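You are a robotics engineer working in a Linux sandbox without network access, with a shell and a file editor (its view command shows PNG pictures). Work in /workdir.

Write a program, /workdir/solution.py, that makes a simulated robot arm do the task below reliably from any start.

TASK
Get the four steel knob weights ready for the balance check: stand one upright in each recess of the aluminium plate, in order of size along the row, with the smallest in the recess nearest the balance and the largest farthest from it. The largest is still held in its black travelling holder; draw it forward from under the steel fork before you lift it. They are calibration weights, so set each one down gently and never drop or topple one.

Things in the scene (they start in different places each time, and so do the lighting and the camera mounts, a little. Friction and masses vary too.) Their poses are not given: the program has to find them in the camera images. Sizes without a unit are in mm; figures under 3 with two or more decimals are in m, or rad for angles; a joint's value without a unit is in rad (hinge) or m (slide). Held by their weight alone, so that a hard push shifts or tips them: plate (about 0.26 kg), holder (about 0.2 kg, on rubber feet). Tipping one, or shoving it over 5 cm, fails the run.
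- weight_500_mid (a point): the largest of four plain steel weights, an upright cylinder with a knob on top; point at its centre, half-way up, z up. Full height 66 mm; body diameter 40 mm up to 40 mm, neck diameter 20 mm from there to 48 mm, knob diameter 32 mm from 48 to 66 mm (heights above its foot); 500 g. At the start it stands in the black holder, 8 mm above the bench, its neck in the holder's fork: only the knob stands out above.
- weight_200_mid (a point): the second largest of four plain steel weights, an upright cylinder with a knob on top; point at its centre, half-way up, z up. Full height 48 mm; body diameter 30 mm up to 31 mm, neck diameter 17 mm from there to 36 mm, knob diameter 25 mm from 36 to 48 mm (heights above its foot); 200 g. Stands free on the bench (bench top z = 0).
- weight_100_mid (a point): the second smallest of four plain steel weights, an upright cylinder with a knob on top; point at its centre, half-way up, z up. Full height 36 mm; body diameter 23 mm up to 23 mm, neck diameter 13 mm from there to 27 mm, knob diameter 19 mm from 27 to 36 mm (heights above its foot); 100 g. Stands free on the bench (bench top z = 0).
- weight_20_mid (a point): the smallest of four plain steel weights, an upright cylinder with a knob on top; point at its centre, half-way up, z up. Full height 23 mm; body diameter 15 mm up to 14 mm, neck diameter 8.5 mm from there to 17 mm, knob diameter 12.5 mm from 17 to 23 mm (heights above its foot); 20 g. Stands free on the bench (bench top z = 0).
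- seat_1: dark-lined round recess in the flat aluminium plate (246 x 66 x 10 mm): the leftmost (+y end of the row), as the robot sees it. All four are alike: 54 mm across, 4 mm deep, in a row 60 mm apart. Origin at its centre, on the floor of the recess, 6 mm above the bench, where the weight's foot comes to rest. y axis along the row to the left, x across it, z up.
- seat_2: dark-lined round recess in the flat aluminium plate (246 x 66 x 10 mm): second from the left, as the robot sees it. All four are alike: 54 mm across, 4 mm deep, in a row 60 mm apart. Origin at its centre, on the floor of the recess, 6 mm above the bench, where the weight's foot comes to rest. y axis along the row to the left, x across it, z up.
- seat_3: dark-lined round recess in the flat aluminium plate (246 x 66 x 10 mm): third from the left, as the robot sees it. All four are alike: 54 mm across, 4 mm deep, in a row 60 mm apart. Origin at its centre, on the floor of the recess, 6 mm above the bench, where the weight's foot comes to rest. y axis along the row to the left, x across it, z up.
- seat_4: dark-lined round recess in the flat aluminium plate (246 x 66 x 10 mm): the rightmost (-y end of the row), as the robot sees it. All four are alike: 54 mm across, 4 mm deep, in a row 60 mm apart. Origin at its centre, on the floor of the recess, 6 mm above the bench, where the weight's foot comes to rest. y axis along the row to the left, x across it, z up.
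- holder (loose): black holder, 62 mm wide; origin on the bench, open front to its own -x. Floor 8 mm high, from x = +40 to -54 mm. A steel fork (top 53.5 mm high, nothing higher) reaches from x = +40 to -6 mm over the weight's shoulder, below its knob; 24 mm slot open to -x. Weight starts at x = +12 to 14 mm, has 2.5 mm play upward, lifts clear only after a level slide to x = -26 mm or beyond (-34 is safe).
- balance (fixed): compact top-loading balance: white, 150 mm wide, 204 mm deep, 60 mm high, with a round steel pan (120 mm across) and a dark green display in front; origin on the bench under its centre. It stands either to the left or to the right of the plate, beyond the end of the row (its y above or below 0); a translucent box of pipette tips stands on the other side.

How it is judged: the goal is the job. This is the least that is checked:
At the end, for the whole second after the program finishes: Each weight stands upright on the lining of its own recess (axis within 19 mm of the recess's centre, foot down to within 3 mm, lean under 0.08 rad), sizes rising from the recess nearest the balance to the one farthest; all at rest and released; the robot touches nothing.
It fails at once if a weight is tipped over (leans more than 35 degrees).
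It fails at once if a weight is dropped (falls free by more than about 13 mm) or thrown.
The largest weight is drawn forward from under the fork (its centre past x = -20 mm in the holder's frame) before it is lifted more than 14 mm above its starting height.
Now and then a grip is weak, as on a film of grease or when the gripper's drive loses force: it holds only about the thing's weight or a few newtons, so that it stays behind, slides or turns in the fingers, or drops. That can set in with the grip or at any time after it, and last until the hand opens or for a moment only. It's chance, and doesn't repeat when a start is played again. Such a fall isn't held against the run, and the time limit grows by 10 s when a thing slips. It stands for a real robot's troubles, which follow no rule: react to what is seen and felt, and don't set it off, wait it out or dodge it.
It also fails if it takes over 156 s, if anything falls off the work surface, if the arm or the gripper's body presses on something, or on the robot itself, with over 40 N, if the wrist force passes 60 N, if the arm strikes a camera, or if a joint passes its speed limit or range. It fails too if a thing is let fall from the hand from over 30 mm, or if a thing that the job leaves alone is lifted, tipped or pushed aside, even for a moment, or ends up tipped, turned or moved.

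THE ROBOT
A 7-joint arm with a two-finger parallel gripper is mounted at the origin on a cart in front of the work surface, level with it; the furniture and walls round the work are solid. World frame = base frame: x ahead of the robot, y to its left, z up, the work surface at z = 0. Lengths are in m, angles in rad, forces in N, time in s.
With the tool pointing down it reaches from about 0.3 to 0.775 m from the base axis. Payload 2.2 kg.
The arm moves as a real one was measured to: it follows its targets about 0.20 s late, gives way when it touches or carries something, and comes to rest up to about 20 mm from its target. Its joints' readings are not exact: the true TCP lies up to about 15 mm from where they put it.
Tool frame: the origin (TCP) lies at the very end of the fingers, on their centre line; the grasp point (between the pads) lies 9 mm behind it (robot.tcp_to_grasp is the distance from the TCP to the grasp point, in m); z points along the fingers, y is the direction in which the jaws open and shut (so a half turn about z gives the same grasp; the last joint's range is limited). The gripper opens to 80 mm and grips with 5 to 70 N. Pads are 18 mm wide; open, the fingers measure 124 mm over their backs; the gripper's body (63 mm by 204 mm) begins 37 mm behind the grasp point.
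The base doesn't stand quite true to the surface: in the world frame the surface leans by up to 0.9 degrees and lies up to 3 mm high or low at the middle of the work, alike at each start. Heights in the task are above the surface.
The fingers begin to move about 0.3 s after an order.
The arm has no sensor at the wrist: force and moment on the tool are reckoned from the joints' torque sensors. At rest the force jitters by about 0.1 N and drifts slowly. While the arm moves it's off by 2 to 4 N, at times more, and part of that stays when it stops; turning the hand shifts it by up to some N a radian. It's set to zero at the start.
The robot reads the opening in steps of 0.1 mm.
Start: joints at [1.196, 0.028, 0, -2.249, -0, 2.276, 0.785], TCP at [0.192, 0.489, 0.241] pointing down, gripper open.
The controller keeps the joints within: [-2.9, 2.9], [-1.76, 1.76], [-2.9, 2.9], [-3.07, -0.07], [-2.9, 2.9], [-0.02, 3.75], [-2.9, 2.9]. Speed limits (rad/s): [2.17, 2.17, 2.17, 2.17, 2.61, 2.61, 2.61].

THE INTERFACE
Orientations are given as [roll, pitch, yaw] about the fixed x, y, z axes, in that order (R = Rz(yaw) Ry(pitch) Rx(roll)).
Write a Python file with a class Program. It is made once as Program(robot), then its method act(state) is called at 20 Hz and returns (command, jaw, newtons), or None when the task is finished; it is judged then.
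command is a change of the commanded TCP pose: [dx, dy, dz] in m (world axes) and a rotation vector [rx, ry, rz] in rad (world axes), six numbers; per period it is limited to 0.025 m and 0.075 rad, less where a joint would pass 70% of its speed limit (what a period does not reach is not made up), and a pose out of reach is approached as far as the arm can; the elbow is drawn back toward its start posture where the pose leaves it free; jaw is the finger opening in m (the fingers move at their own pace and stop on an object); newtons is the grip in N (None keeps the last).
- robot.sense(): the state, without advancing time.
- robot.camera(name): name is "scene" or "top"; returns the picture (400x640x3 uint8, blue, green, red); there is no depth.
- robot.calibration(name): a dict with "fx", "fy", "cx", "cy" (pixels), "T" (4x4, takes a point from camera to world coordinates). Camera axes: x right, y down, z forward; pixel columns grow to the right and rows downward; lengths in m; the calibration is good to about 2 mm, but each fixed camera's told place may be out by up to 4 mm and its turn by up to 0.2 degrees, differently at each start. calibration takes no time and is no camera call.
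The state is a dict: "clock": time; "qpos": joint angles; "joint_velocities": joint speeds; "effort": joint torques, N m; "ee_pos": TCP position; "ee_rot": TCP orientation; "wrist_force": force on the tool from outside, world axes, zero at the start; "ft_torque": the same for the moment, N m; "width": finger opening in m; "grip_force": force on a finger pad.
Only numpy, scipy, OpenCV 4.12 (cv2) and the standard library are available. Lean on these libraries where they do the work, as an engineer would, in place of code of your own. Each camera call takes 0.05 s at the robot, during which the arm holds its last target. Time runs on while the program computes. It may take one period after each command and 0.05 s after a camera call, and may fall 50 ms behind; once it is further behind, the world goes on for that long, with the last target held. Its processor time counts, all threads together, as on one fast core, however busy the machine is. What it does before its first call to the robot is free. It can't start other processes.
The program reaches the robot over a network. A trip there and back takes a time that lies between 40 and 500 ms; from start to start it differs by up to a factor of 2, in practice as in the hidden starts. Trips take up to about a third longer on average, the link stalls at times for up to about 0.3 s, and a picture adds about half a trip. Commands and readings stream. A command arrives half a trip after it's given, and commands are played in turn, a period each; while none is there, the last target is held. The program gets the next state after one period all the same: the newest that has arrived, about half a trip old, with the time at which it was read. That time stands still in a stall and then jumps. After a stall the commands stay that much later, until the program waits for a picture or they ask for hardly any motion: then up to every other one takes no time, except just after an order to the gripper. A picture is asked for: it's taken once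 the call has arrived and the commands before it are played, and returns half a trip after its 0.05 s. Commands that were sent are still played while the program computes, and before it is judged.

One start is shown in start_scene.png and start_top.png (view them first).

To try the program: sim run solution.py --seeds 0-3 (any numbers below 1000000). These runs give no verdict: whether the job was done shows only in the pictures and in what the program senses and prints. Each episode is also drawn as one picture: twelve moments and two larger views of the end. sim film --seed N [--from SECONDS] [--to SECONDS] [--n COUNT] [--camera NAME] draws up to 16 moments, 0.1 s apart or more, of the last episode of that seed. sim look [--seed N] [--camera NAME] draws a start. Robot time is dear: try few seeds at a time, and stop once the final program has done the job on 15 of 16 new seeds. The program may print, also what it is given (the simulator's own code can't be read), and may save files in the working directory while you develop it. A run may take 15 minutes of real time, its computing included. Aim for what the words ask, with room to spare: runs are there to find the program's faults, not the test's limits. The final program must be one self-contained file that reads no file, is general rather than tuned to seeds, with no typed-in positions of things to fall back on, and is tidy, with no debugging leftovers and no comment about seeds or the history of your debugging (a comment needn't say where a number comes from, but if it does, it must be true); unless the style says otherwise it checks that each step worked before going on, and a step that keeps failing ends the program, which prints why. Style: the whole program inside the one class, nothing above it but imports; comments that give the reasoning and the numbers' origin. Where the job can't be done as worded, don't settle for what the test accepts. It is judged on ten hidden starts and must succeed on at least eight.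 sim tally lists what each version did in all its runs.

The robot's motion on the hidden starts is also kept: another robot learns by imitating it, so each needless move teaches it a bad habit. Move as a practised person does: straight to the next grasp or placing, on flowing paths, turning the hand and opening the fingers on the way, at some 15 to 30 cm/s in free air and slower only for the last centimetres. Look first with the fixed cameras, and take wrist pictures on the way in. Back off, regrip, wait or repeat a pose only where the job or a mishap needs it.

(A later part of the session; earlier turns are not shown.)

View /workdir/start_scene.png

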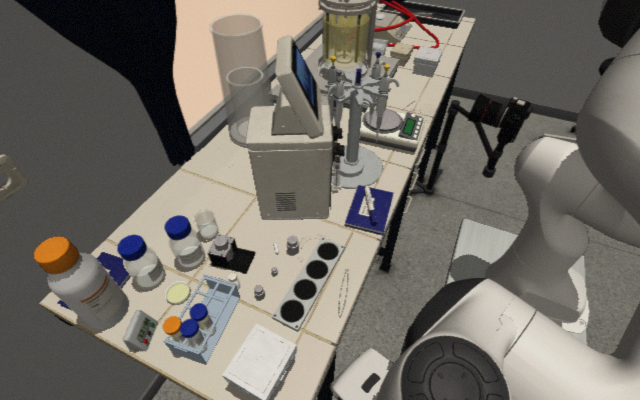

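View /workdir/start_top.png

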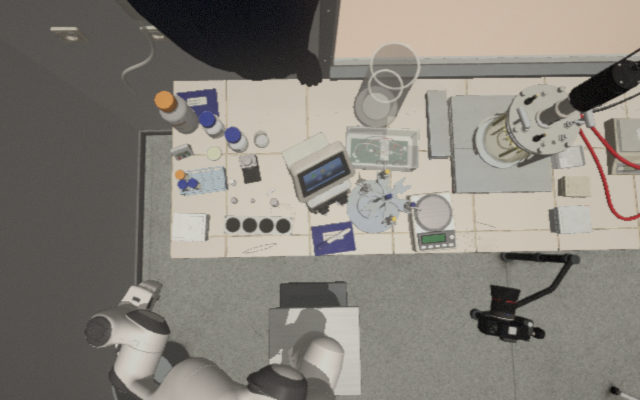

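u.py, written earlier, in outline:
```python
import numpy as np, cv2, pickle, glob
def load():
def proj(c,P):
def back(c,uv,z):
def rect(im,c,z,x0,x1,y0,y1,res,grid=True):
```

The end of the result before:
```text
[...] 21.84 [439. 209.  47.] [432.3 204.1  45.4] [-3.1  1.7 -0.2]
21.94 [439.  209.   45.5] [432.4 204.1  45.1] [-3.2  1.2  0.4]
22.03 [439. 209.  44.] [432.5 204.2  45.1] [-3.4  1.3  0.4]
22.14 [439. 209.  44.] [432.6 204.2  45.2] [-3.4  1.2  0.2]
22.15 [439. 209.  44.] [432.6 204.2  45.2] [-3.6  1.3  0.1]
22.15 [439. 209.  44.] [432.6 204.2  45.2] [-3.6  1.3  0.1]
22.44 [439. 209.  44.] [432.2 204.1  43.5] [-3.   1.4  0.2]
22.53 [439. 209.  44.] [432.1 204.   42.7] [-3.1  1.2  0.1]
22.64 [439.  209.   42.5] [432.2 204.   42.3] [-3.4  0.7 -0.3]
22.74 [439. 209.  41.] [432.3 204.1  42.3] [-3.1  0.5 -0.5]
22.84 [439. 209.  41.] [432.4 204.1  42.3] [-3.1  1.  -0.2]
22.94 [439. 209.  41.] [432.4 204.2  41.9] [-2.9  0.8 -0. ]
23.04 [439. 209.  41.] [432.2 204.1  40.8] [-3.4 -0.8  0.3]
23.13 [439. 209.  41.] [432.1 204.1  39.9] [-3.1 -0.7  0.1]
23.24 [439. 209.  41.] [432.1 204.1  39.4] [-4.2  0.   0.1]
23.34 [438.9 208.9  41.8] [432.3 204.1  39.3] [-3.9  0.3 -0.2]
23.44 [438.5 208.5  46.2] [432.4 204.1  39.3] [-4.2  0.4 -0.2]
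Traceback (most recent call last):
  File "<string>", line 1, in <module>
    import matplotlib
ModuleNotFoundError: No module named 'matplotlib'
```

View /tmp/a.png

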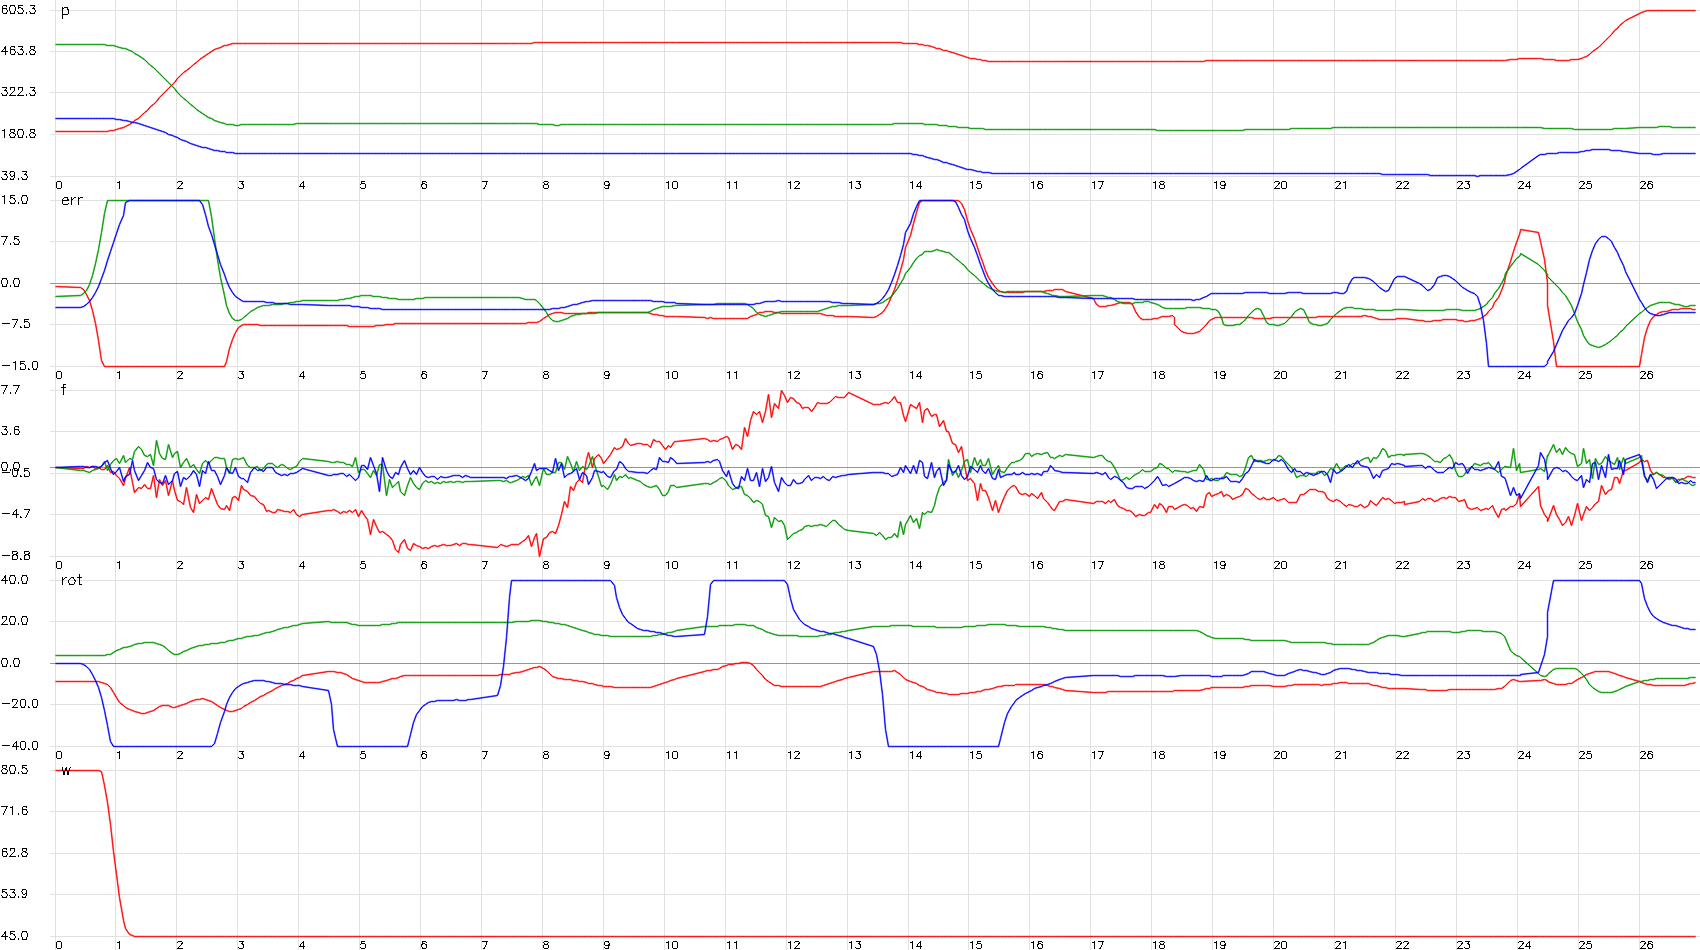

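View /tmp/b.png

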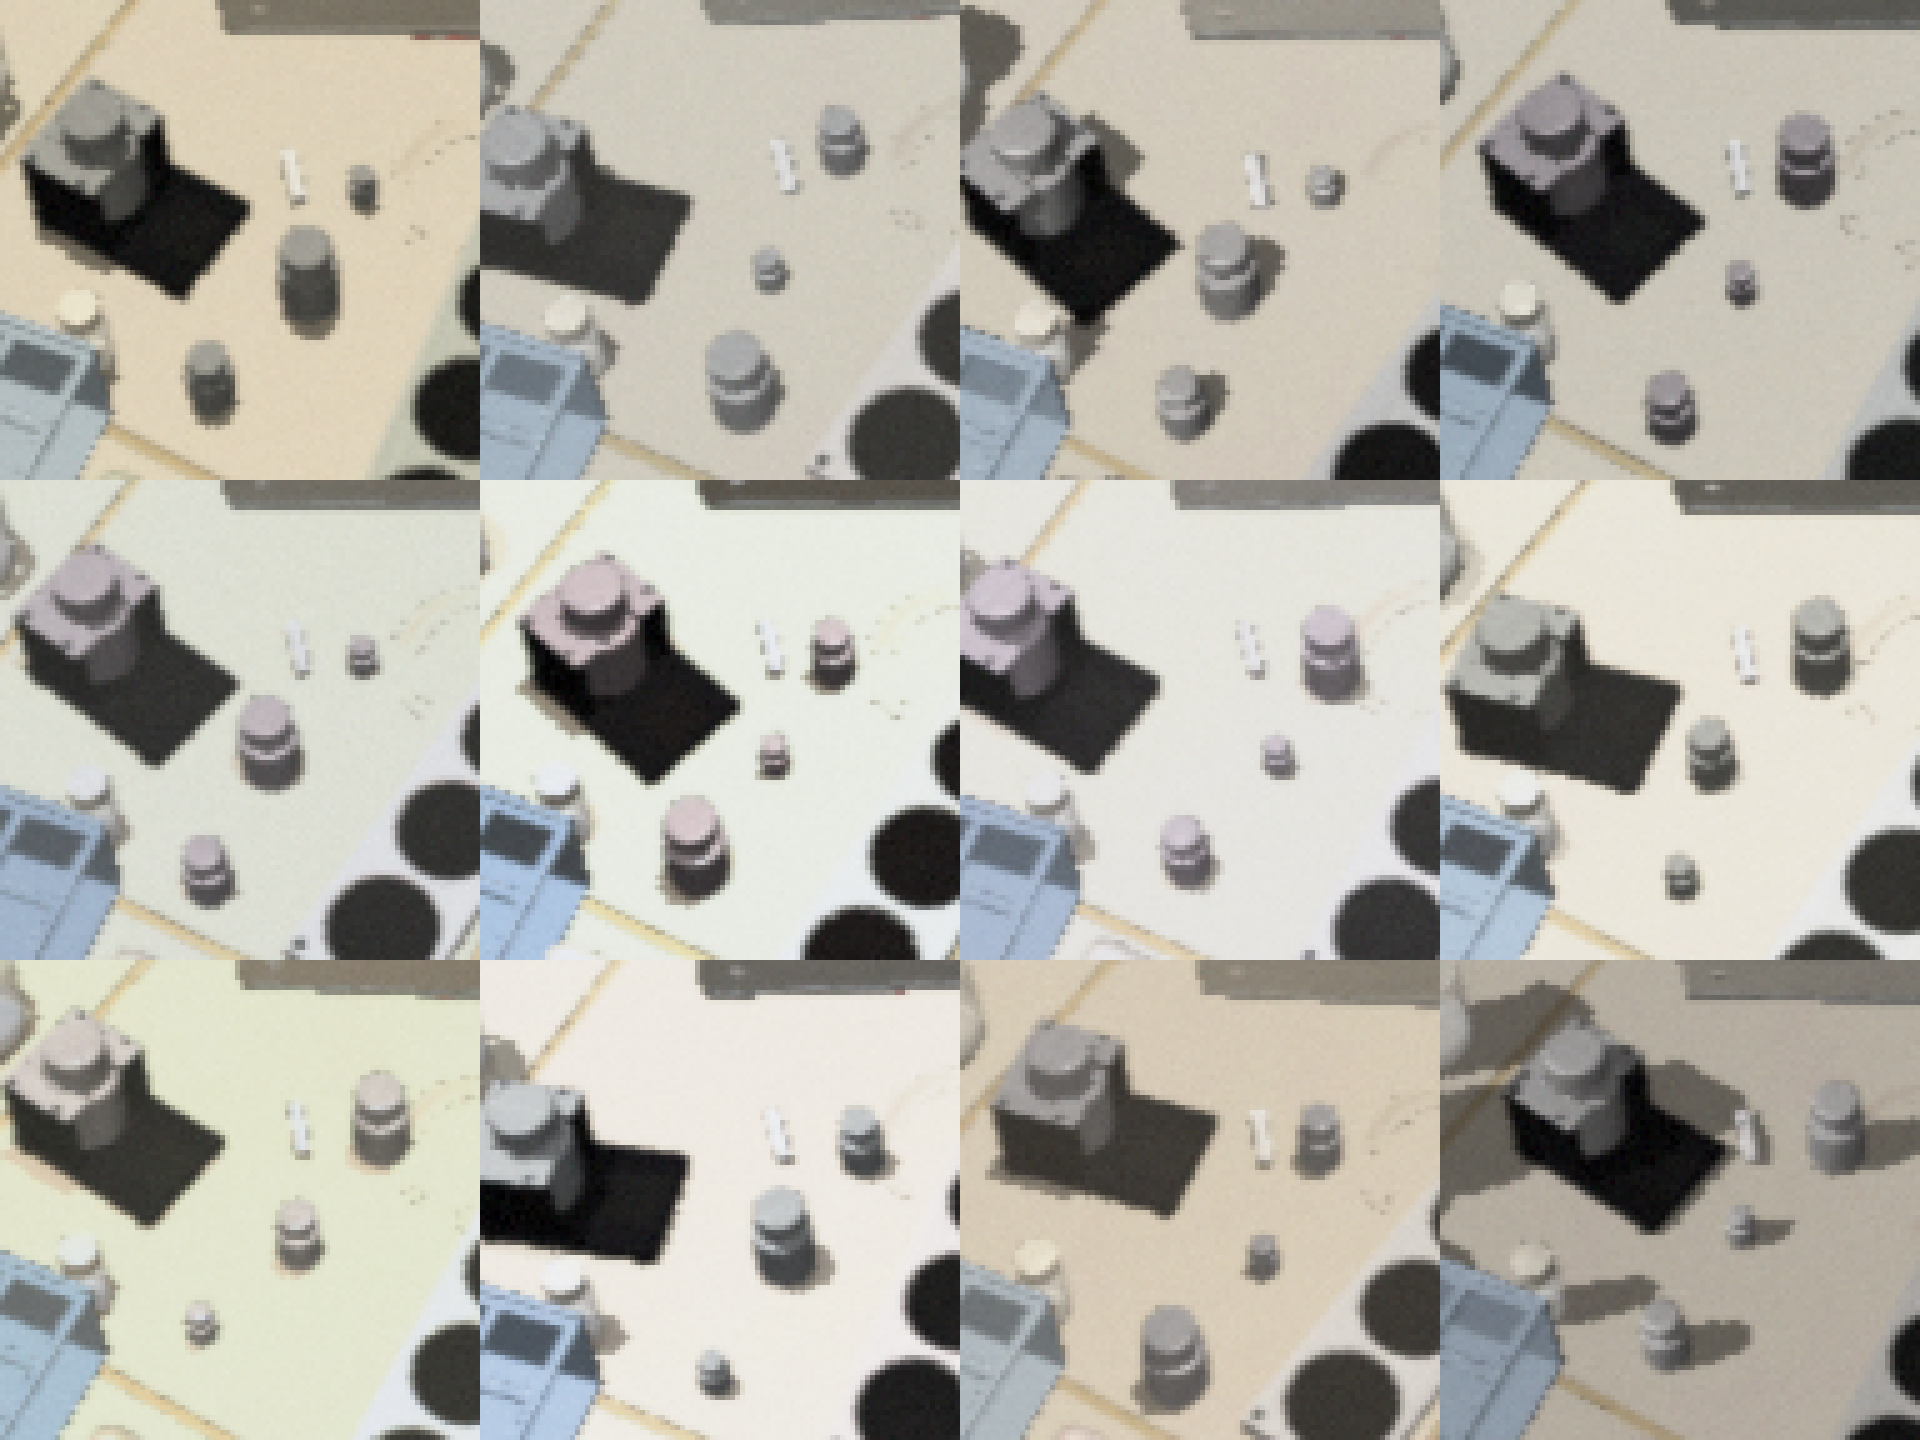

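```bash
cd /workdir; cat >> u.py <<'E'
from scipy.spatial.transform import Rotation as Ro
DH=[(0,.333,0),(0,0,-np.pi/2),(0,.316,np.pi/2),(.0825,0,np.pi/2),(-.0825,.384,-np.pi/2),(0,0,np.pi/2),(.088,0,np.pi/2)]
def fk(q,L=.107+.1124):
    T=np.eye(4);o=[];z=[]
    for (a,d,al),t in zip(DH,q):
        ca,sa,c,s=np.cos(al),np.sin(al),np.cos(t),np.sin(t)
        T=T@np.array([[c,-s,0,a],[s*ca,c*ca,-sa,-d*sa],[s*sa,c*sa,ca,d*ca],[0,0,0,1]]);o.append(T[:3,3]);z.append(T[:3,2])
    p=T[:3,3]+L*T[:3,2];R=T[:3,:3]@Ro.from_euler('z',-np.pi/4).as_matrix()
    J=np.vstack([np.cross(z,p-np.array(o)).T,np.array(z).T])
    return p,R,J
E
python3 -c "
from u import *
log,P=pickle.load(open('ex/e1_0.pkl','rb'))
for d in P:
    p,R,J=fk(d['st']['qpos']);print((p-d['st']['ee_pos']).round(5),(Ro.from_matrix(R)*Ro.from_euler('xyz',d['st']['ee_rot']).inv()).as_rotvec().round(4),d['st']['qpos'].round(3))
t=np.array([l[0]['clock'] for l in log]);E=[];V=[]
for k,l in enumerate(log):
    c=log[max(0,k-8)]; q0=l[0]['qpos'];q=q0.copy()
    for i in range(4):
        p,R,J=fk(q); q+=np.linalg.pinv(J)@np.r_[c[1]-p,(Ro.from_rotvec(c[2])*Ro.from_matrix(R).inv()).as_rotvec()]
    E.append(q0-q);V.append(l[0]['joint_velocities'])
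E=np.array(E);V=np.array(V)
plot([('j%d'%(j+1),t,np.c_[np.clip(E[:,j]*1000,-25,25),np.clip(V[:,j]*100,-10,10)]) for j in range(7)],'/tmp/a.png',H=160)
print(J.round(2))
"
```

View /tmp/a.png

```text
[-0.     -0.     -0.0002] [0. 0. 0.] [ 1.196  0.033  0.    -2.253 -0.     2.276  0.785]
[-0.     -0.     -0.0002] [0. 0. 0.] [ 0.551  0.304 -0.134 -2.251  0.078  2.532 -0.416]
[-0.     -0.     -0.0002] [0. 0. 0.] [ 0.433  0.304 -0.018 -2.25   0.014  2.533 -0.974]
[-0.     -0.     -0.0002] [0. 0. 0.] [ 0.533  0.304 -0.118 -2.25   0.068  2.533  0.354]
[-0.     -0.     -0.0002] [0. 0. 0.] [ 0.536  0.304 -0.121 -2.25   0.069  2.533  1.138]
[-0.     -0.     -0.0002] [0. 0. 0.] [ 0.317  0.344  0.099 -2.461 -0.114  2.781 -0.262]
[ 0.     -0.     -0.0002] [-0.  0.  0.] [ 0.387  0.535 -0.061 -1.872  0.037  2.41   0.032]
[[-0.21 -0.2  -0.22  0.41 -0.03  0.21 -0.  ]
 [ 0.61 -0.08  0.62  0.16  0.08  0.06 -0.  ]
 [ 0.   -0.64 -0.02  0.41  0.    0.09 -0.  ]
 [ 0.   -0.38  0.48  0.33  0.66  0.3  -0.  ]
 [ 0.    0.92  0.2  -0.94  0.2  -0.96  0.  ]
 [ 1.    0.    0.86  0.03 -0.73 -0.   -1.  ]]
```

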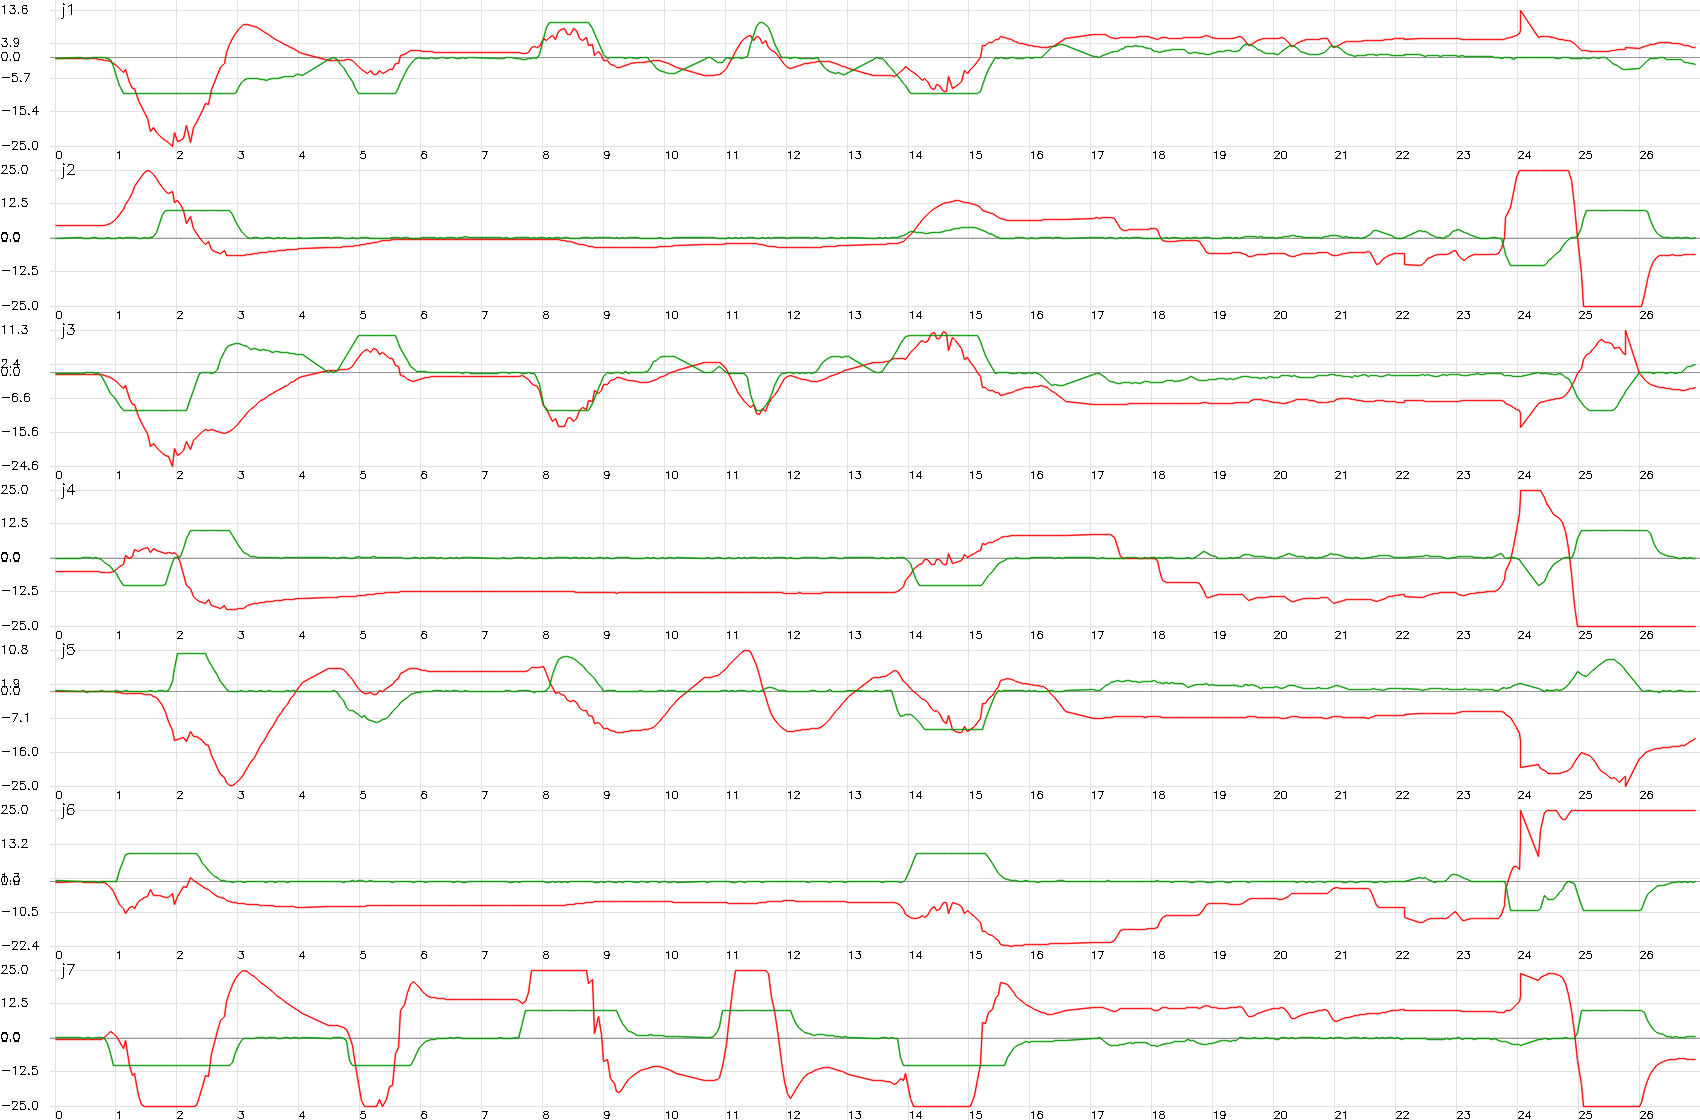

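```bash
cd /workdir; python3 -c "
from u import *
log,P=pickle.load(open('ex/e1_0.pkl','rb'))
o=[]
for d in [P[1],P[2],P[5],P[6]]:
    r=[];p,R,J=fk(d['st']['qpos'])
    for c,hw,k in (('scene',45,5),('top',22,10)):
        C=p-.30*R[:,2]
        uv=proj(d['cal_'+c],C); cx,cy=uv.astype(int)
        im=cv2.resize(d[c][cy-hw:cy+hw,cx-hw:cx+hw],(450,450),interpolation=cv2.INTER_NEAREST);k=450/2/hw
        for a in np.arange(0,6.28,.3):
            u=proj(d['cal_'+c],C+.037*np.array([np.cos(a),np.sin(a),0]))
            cv2.circle(im,tuple(((u-[cx,cy]+hw+.5)*k).astype(int)),1,(0,0,255),-1)
        r.append(im)
    uv=proj(d['cal_scene'],p); cx,cy=uv.astype(int)
    r.append(cv2.resize(d['scene'][cy-22:cy+23,cx-22:cx+23],(450,450),interpolation=cv2.INTER_NEAREST))
    o.append(np.vstack(r))
cv2.imwrite('/tmp/a.png',np.hstack(o));cv2.imwrite('/tmp/b.png',cv2.resize(np.vstack([P[2]['scene'],P[2]['top']]),None,fx=1.6,fy=1.6))
"
```

View /tmp/a.png

View /tmp/b.png

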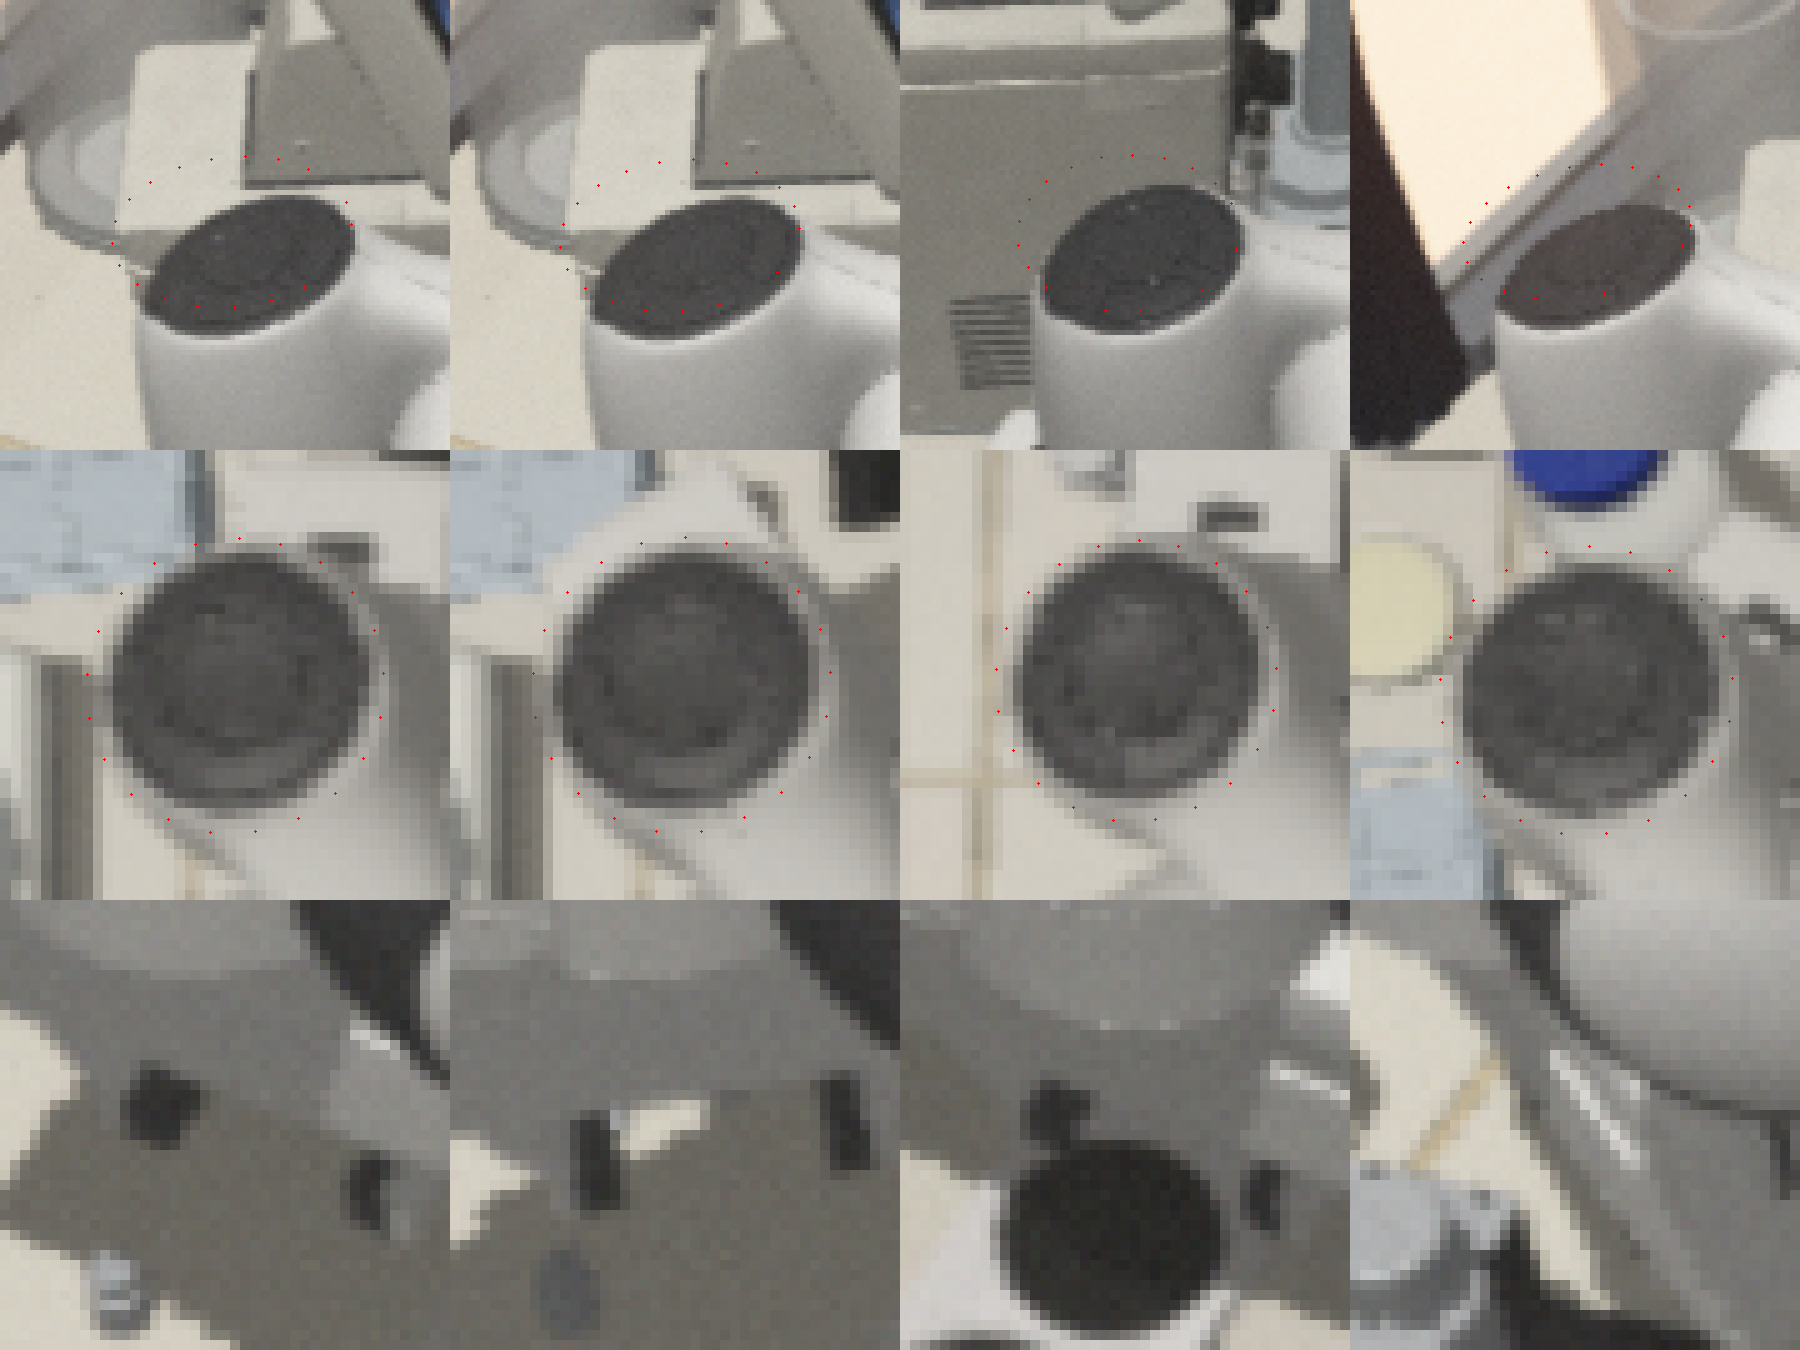

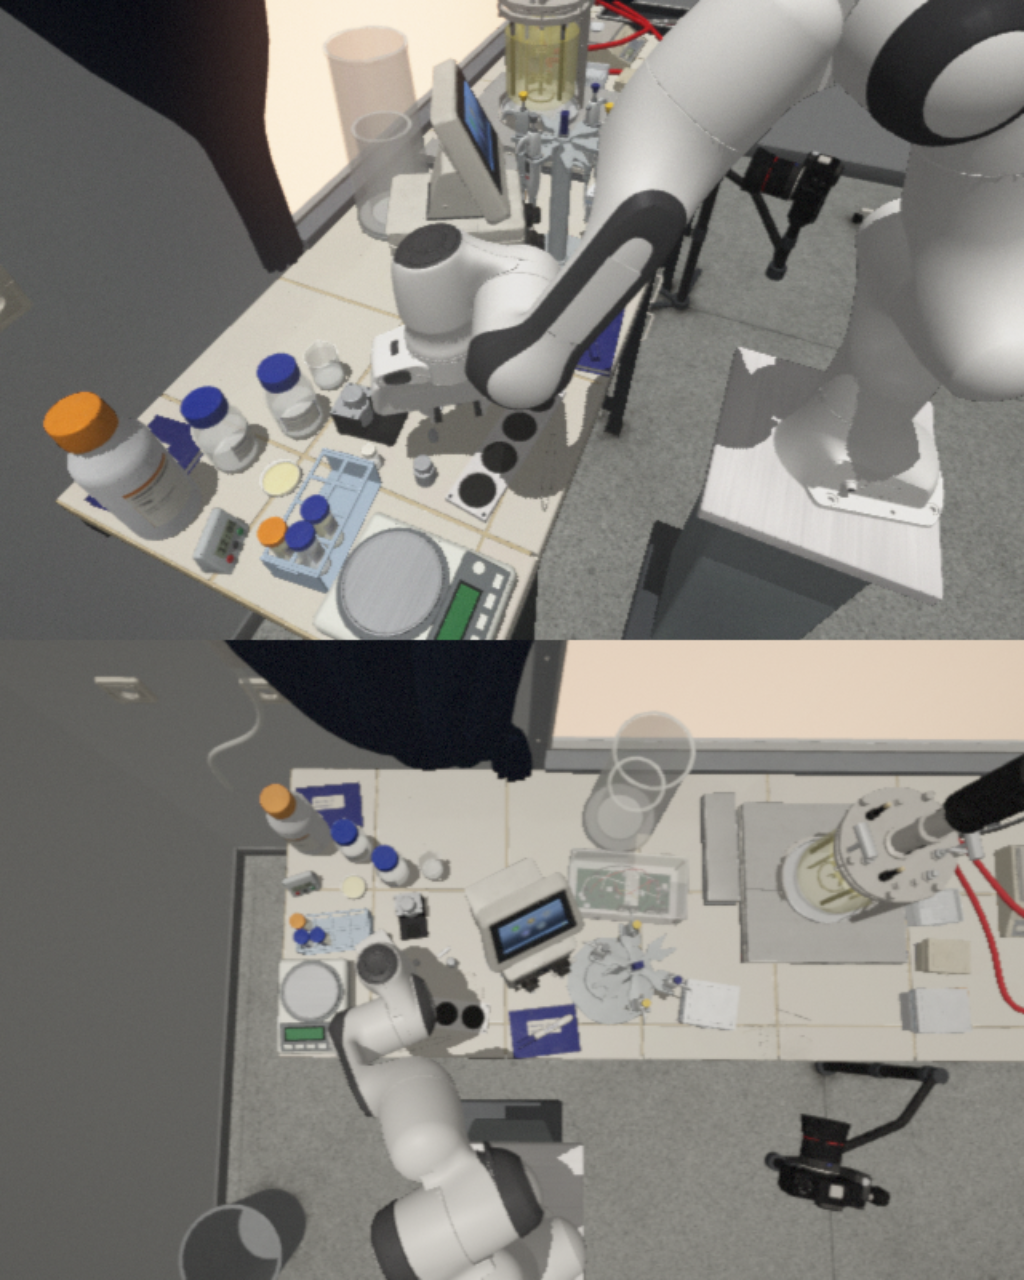

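```bash
cd /workdir; python3 -c "
from u import *
D=load()
rows=[]
for z in (0.04,0.06,0.08):
    r=[]
    for c in ('top','scene'):
        r.append(np.mean([rect(d[c],d['cal_'+c],z,.48,.82,.0,.42,.0007).astype(float) for d in D],0).astype(np.uint8))
    r.append(cv2.addWeighted(r[0],.5,r[1],.5,0))
    rows.append(np.hstack(r))
cv2.imwrite('/tmp/a.png',np.vstack(rows))
"
```

View /tmp/a.png

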